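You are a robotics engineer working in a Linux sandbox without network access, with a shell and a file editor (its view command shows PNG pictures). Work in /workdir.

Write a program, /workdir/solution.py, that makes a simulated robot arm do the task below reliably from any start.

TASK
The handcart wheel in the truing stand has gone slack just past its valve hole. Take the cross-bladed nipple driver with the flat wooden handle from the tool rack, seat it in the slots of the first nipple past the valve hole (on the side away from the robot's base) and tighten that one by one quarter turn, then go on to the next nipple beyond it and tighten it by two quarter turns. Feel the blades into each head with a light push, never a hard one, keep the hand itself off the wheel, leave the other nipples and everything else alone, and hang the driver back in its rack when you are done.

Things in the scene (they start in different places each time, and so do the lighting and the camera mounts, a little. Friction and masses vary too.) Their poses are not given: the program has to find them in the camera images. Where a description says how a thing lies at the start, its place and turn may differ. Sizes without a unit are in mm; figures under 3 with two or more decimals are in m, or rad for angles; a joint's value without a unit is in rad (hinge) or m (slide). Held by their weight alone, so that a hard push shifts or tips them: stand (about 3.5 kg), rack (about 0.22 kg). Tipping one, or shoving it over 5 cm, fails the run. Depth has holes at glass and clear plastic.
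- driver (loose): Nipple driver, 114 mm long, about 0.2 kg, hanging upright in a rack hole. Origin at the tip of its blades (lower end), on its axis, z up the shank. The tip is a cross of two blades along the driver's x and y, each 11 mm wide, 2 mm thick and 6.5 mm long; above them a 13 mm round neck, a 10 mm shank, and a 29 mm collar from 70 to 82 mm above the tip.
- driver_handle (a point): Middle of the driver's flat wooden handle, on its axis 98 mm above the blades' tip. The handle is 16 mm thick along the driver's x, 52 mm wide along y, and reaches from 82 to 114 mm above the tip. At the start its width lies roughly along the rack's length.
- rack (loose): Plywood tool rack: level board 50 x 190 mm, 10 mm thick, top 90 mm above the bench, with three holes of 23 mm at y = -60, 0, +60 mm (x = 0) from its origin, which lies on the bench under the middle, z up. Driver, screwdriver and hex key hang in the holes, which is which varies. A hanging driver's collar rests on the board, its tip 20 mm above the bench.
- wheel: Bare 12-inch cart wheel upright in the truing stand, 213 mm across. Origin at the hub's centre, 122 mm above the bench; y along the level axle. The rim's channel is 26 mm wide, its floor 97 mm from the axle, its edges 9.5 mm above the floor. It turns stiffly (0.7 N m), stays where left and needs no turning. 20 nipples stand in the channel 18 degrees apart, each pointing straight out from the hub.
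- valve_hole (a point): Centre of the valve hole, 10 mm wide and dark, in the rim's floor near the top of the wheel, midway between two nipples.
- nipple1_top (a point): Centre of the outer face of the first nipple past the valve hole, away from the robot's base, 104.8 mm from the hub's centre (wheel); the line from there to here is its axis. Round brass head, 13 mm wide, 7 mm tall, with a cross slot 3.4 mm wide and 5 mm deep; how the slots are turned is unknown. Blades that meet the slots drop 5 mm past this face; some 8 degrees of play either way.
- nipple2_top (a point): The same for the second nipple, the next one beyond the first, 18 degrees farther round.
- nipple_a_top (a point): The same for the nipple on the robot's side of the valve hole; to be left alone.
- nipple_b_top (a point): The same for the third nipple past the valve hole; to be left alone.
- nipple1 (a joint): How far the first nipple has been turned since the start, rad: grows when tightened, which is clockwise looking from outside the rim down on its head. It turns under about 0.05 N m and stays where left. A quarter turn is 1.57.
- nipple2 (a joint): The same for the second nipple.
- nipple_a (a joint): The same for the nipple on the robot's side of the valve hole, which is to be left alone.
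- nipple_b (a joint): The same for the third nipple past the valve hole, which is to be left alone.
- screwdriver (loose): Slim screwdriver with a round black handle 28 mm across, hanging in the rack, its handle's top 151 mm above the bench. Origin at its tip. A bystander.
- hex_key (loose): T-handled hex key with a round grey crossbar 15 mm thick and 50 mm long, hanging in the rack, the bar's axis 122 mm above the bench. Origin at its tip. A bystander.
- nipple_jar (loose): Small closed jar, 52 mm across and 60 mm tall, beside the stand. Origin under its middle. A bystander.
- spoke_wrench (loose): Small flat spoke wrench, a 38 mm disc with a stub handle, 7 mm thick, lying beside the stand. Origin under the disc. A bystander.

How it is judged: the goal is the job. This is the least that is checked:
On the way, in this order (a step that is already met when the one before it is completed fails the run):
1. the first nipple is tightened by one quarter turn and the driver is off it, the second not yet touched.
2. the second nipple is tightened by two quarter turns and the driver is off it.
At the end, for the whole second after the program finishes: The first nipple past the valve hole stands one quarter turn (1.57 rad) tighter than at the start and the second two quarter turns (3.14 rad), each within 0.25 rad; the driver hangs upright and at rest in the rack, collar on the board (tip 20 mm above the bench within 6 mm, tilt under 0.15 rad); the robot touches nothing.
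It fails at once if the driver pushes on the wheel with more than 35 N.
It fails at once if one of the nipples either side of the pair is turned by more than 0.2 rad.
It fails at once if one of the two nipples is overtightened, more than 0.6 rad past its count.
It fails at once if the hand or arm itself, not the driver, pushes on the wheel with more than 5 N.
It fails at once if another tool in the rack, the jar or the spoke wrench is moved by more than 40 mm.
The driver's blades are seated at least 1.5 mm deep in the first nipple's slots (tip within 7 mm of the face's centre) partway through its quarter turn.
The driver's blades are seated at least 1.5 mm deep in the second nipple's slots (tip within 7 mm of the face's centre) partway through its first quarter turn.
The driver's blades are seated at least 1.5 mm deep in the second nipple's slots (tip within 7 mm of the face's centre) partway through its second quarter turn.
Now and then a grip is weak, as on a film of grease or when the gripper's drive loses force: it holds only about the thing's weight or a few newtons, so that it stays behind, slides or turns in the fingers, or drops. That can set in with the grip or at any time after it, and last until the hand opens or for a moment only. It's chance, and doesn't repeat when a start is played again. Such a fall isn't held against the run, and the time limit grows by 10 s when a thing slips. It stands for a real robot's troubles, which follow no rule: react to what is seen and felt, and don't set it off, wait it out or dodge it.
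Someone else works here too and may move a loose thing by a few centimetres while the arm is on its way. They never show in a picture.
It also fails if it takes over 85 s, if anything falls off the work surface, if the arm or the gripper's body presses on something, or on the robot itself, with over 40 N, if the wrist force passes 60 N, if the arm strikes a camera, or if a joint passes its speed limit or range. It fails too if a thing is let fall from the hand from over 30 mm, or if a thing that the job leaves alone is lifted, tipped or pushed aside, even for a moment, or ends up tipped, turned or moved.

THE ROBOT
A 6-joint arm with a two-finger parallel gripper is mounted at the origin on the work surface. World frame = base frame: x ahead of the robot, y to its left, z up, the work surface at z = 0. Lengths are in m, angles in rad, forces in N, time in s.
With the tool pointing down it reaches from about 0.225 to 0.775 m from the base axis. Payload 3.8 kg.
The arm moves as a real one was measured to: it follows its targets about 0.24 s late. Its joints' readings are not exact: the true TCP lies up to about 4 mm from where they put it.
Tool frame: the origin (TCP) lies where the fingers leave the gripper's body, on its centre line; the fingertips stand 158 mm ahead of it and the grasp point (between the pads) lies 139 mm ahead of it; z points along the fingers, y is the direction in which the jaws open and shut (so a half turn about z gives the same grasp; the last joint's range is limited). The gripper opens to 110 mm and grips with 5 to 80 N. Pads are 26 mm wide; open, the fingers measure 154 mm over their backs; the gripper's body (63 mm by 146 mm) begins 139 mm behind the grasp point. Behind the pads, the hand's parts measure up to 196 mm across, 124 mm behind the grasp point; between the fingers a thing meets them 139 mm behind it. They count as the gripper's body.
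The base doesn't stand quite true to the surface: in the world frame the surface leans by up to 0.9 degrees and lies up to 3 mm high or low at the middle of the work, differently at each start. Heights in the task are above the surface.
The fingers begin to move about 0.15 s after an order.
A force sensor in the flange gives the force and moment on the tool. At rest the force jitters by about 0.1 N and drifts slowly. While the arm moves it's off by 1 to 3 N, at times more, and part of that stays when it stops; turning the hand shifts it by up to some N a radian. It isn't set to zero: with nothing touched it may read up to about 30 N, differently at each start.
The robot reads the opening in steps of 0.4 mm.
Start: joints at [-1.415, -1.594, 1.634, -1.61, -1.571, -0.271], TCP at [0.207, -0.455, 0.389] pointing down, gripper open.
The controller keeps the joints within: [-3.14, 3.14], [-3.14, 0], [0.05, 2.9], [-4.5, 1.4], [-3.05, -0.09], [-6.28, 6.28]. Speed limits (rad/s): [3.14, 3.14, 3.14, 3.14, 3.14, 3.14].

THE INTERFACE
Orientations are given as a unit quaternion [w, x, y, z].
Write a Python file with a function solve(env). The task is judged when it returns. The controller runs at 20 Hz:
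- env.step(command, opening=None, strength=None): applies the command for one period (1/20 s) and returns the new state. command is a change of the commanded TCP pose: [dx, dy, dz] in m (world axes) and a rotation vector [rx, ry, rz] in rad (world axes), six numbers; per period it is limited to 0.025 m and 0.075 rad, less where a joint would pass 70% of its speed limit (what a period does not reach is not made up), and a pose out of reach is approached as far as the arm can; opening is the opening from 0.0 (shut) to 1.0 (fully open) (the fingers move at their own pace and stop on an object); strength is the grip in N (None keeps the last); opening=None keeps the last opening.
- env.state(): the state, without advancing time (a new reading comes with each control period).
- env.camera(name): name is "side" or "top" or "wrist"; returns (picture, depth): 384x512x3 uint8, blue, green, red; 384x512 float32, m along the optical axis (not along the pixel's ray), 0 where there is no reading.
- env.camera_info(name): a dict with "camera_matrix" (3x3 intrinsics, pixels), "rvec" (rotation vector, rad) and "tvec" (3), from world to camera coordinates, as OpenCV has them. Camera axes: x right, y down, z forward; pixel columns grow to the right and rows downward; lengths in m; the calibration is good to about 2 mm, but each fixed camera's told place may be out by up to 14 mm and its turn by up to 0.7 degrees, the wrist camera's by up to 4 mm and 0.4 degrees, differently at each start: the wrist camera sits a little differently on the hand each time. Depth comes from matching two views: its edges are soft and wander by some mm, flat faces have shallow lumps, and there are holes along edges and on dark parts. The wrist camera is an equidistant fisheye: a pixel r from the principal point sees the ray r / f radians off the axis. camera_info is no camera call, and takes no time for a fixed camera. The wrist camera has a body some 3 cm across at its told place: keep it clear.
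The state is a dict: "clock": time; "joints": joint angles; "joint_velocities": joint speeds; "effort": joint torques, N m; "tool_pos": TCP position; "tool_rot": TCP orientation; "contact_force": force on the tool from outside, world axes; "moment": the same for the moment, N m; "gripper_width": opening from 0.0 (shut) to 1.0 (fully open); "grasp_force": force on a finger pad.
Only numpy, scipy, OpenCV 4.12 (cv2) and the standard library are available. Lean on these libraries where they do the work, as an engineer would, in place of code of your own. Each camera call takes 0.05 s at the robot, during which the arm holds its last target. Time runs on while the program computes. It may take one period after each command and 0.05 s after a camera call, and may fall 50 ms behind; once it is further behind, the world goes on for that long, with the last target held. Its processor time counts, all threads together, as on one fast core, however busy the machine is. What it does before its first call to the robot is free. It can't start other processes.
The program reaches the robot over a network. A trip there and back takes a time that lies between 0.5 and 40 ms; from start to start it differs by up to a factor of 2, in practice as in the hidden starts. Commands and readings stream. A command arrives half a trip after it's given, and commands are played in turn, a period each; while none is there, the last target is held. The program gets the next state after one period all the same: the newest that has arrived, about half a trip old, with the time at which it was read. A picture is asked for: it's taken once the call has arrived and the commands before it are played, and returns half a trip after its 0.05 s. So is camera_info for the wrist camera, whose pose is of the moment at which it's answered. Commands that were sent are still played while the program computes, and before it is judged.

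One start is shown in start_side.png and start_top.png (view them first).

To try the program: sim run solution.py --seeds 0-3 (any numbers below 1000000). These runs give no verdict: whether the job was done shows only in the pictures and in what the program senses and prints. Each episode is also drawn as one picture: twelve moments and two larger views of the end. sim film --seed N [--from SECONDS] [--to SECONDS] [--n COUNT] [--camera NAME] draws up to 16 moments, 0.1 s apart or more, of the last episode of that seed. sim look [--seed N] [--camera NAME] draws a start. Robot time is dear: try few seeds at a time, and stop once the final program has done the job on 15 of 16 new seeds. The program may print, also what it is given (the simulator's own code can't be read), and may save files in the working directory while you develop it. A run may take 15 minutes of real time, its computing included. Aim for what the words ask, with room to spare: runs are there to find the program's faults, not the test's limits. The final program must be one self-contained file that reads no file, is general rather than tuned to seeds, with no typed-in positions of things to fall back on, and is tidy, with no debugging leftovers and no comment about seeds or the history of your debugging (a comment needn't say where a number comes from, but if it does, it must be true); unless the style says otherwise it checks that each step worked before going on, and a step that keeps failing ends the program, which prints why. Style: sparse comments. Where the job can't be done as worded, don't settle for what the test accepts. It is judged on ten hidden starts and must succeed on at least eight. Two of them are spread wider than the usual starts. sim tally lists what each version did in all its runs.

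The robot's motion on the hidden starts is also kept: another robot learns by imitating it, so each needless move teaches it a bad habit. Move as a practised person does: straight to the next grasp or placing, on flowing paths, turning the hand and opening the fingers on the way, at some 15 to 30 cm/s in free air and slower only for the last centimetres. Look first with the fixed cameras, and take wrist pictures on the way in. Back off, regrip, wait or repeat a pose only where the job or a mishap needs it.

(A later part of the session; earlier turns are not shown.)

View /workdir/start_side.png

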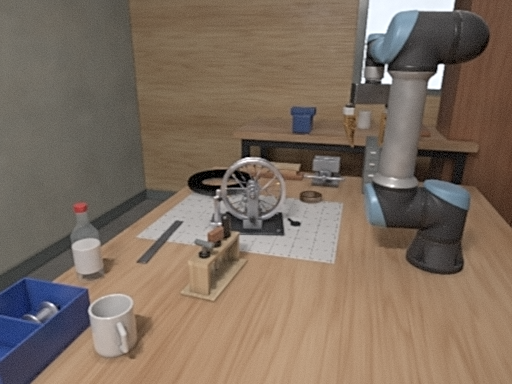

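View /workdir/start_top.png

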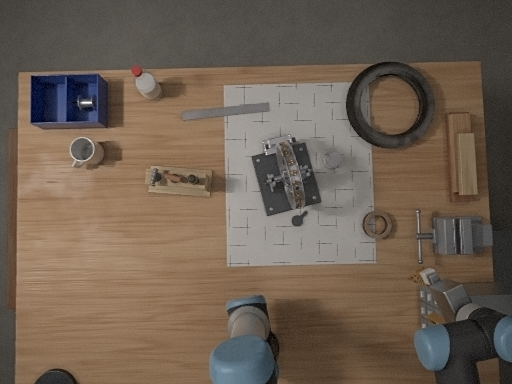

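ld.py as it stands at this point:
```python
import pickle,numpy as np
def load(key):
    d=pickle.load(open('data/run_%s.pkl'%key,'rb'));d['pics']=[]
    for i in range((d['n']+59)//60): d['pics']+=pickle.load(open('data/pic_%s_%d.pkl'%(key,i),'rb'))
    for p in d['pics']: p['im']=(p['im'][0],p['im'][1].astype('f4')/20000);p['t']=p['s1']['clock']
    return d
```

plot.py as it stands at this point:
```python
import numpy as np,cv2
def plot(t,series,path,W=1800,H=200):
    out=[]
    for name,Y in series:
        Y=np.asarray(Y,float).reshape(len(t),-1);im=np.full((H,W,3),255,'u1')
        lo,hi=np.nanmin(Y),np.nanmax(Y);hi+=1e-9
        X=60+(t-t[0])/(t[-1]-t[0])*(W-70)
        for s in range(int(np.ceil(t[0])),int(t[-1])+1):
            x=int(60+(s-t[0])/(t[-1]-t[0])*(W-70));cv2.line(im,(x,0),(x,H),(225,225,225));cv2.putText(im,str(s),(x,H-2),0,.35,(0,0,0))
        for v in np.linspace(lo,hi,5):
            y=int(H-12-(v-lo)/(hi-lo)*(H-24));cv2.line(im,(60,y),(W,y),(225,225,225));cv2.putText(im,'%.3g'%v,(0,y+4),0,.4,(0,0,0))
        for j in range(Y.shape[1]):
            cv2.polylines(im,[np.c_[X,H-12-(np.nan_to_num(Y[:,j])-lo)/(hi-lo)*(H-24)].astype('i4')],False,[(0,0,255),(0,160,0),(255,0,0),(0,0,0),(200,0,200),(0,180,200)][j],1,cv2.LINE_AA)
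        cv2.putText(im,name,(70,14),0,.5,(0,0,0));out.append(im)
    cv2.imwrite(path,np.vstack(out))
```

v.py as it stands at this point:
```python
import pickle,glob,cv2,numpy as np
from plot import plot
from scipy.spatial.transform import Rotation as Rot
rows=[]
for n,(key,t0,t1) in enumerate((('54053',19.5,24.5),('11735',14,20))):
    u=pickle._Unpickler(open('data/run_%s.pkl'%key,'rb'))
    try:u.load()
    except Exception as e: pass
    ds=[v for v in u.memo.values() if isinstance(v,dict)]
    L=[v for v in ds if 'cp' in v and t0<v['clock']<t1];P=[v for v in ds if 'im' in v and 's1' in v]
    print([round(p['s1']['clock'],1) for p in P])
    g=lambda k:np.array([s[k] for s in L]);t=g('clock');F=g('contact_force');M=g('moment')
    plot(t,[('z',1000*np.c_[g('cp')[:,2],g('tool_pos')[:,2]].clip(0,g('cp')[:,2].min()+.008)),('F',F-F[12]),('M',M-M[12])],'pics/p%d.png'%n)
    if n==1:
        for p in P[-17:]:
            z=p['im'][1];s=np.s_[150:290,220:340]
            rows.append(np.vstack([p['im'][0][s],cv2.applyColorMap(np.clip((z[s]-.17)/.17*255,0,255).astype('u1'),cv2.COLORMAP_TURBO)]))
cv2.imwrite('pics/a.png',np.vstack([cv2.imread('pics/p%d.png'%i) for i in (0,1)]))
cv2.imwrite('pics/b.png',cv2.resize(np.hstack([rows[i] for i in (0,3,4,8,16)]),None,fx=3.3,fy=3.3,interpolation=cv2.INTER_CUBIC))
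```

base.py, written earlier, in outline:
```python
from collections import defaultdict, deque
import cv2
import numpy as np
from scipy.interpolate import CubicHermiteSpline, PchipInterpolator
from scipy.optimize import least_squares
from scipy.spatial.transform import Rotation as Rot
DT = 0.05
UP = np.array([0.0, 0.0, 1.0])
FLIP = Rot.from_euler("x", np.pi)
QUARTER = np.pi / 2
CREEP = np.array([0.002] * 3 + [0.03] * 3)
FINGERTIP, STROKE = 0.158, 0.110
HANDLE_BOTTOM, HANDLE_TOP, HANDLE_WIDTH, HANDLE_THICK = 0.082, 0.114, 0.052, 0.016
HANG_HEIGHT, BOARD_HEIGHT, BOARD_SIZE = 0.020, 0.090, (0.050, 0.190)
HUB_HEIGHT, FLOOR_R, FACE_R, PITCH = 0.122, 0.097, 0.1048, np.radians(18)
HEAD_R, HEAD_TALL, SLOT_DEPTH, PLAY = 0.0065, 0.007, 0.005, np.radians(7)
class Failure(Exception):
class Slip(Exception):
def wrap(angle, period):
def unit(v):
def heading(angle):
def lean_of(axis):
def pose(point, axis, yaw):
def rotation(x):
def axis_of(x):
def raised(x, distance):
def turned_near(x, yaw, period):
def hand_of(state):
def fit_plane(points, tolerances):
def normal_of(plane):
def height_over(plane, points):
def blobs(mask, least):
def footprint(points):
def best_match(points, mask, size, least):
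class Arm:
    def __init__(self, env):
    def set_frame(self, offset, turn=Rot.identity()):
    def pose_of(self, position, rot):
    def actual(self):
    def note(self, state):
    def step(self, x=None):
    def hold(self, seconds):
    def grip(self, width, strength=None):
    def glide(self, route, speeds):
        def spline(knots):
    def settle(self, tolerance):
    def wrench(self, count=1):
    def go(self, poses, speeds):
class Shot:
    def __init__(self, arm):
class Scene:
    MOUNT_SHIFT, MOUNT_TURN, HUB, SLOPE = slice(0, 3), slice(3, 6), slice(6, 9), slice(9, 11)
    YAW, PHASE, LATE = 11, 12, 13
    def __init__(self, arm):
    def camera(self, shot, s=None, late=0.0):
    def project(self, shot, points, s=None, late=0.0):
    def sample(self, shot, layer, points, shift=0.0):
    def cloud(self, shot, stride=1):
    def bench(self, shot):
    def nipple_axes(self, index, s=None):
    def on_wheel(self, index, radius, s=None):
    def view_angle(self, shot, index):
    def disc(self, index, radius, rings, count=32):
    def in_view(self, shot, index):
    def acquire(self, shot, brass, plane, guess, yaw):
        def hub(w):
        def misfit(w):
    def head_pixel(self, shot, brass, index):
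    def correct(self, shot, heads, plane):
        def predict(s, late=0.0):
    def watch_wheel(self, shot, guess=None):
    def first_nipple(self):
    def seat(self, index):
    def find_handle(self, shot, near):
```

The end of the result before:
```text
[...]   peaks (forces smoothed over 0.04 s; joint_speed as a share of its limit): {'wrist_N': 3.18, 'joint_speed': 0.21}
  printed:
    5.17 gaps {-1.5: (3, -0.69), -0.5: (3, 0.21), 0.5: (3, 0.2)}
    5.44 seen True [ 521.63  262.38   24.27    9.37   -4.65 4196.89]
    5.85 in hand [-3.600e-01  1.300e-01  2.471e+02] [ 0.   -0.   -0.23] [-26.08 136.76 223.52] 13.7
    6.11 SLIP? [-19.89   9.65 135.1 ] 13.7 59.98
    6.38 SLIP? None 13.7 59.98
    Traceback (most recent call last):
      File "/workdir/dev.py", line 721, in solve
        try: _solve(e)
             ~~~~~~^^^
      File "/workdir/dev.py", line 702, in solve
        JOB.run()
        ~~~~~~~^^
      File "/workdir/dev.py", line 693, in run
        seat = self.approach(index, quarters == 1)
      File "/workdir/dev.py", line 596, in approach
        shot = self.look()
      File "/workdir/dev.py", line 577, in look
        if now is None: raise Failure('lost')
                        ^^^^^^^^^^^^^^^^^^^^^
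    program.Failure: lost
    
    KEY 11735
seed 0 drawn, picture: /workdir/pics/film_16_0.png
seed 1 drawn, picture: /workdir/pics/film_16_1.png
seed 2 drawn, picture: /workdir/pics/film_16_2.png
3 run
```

```bash
cd /workdir; cat > pl.py <<'E'
import sys,numpy as np
from ld import *;from plot import plot
from scipy.spatial.transform import Rotation as Rot
key,t0,t1=sys.argv[1],float(sys.argv[2]),float(sys.argv[3])
d=pickle.load(open('data/run_%s.pkl'%key,'rb'));L=[s for s in d['log'] if t0<s['clock']<t1]
g=lambda k:np.array([s[k] for s in L]);t=g('clock');F=g('contact_force');M=g('moment');F=F-F[:3].mean(0);M=M-M[:3].mean(0)
R=Rot.from_quat(g('tool_rot'),scalar_first=True);Rc=Rot.from_quat(g('cq'),scalar_first=True);R0=R[0].inv()
tip=R0.apply(g('tool_pos')+R.apply([0,0,.247]));tc=R0.apply(g('cp')+Rc.apply([0,0,.247]))
plot(t,[('tip xy',1e3*np.c_[(tip-tip[0])[:,:2],(tc-tip[0])[:,:2]]),('tip z',1e3*np.c_[(tip-tip[0])[:,2],(tc-tip[0])[:,2]]),('F frame0',R0.apply(F)),('M xy frame0',R0.apply(M)[:,:2]),('Mz',R.inv().apply(M)[:,2]),('q6',g('joints')[:,5]),('w',g('gripper_width')*110),('gf',g('grasp_force'))],'pics/a.png',H=170)
E
python3 pl.py 26109 9.7 16
cat > v.py <<'E'
from ld import *;import cv2
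rows=[]
for key,ts in (('26109',(5.65,6.1,7,9.2,13.6,15.9,24,26.3,26.7,26.9)),):
    d=load(key)
    for t in ts:
        p=min(d['pics'],key=lambda p:abs(p['t']-t));z=p['im'][1];s=np.s_[100:290,220:340]
        rows.append(np.vstack([p['im'][0][s],cv2.applyColorMap(np.clip((z[s]-.17)/(.07 if t<25 else .4)*255,0,255).astype('u1'),cv2.COLORMAP_TURBO)]))
cv2.imwrite('pics/b.png',cv2.resize(np.hstack(rows),None,fx=1.66,fy=1.66,interpolation=cv2.INTER_CUBIC))
E
python3 v.py
```

View /workdir/pics/a.png

View /workdir/pics/b.png

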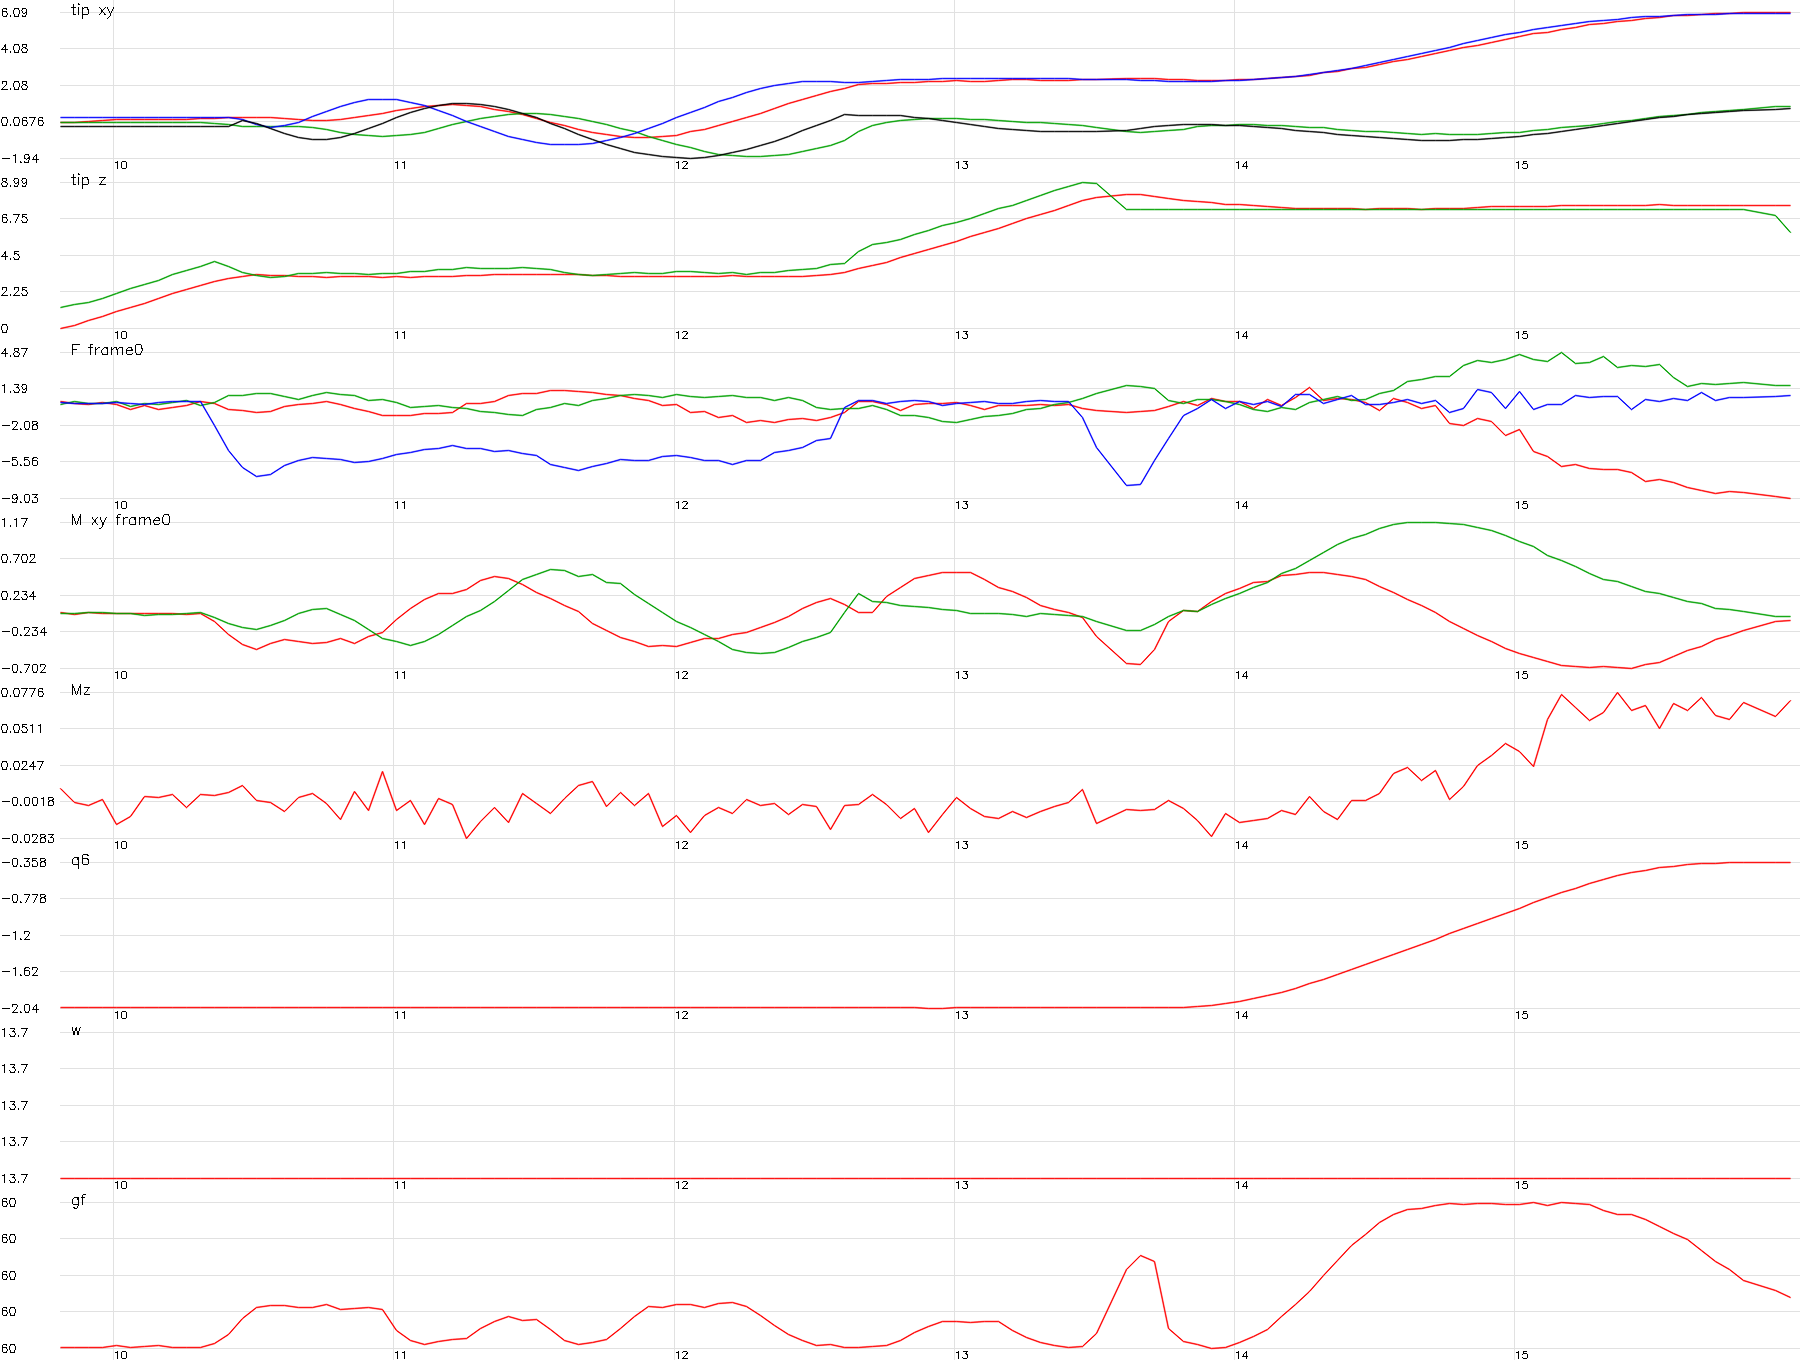

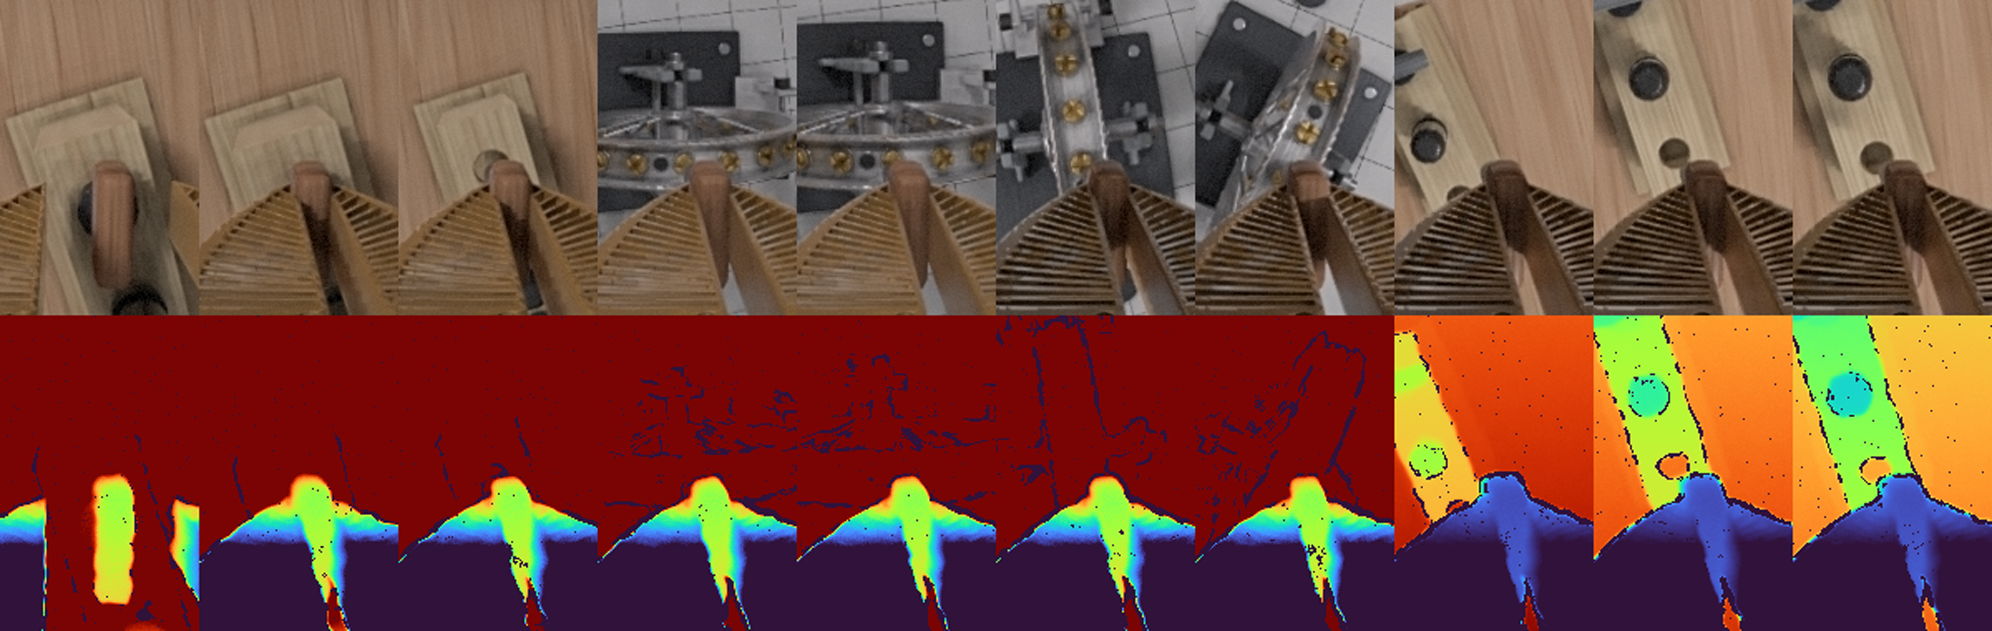

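```bash
cd /workdir; cat > rp.py <<'E'
from ld import *
import importlib,sys
class E: pass
def mk(d,B):
    arm=E();arm.env=E();arm.state=d['first'];arm.env.camera_info=lambda n:d['infos']['wrist'];sc=B.Scene(arm)
    L=sorted({s['clock']:s for s in d['log']+[p['s1'] for p in d['pics']]}.values(),key=lambda s:s['clock'])
    def shot(p):
        arm.env.camera=lambda n:p['im'];arm.env.state=lambda:p['s1'];arm.note=lambda s:0;arm.history=[s for s in L if s['clock']<=p['t']][-6:]
        return B.Shot(arm)
    return sc,shot
E
cat > v.py <<'E'
from rp import *;import base as B,cv2
from plot import plot
from scipy.spatial.transform import Rotation as Rot
np.set_printoptions(precision=2,suppress=True,linewidth=200)
out=[]
for key,ts in (('26109',(5.65,6.1,7,8,9.2,13.6,15.9,24)),('54053',(5.5,6.0)),('11735',(5.4,5.85,6.1,6.4))):
    d=load(key);sc,shot=mk(d,B)
    for t in ts:
        p=min(d['pics'],key=lambda p:abs(p['t']-t));z=p['im'][1]
        # z in hand frame resampled on plane z=.133
        X,Y=np.meshgrid(np.arange(-35,36)*.001,np.arange(-16,17)*.001,indexing='ij')
        loc=(np.dstack([X,-Y,0*X+.133])-sc.mount)@sc.mount_rot
        side=np.linalg.norm(loc[...,:2],axis=-1,keepdims=True);px=(sc.centre+sc.focal*np.arctan2(side,loc[...,2:])*loc[...,:2]/side).astype('f4')
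        Z=((sc.rays*z[...,None])@sc.mount_rot.T+sc.mount)[...,2]
        Zs=cv2.remap(Z.astype('f4'),px,None,cv2.INTER_NEAREST)
        out.append(cv2.resize(np.vstack([cv2.remap(p['im'][0],px,None,cv2.INTER_CUBIC),cv2.applyColorMap(np.clip((Zs-.125)/.016*255,0,255).astype('u1'),cv2.COLORMAP_TURBO)]),None,fx=4.3,fy=4.3,interpolation=cv2.INTER_NEAREST))
cv2.imwrite('pics/b.png',np.hstack(out))
d=load('26109');L=d['log'];g=lambda k:np.array([s[k] for s in L]);t=g('clock');R=Rot.from_quat(g('tool_rot'),scalar_first=True)
F=R.inv().apply(g('contact_force'));M=R.inv().apply(g('moment'));G=R.inv().apply([0,0,-1])
plot(t,[('Ft',F-F[0]),('Mt',(M-M[0]).clip(-.5,.5)),('g',G[:,:2]),('q6',g('joints')[:,5])],'pics/a.png',H=250);print(F[0],M[0])
E
python3 v.py
```

View /workdir/pics/a.png

View /workdir/pics/b.png

```text
[ 8.28 10.69 19.94] [-0.54  0.21  0.11]
```

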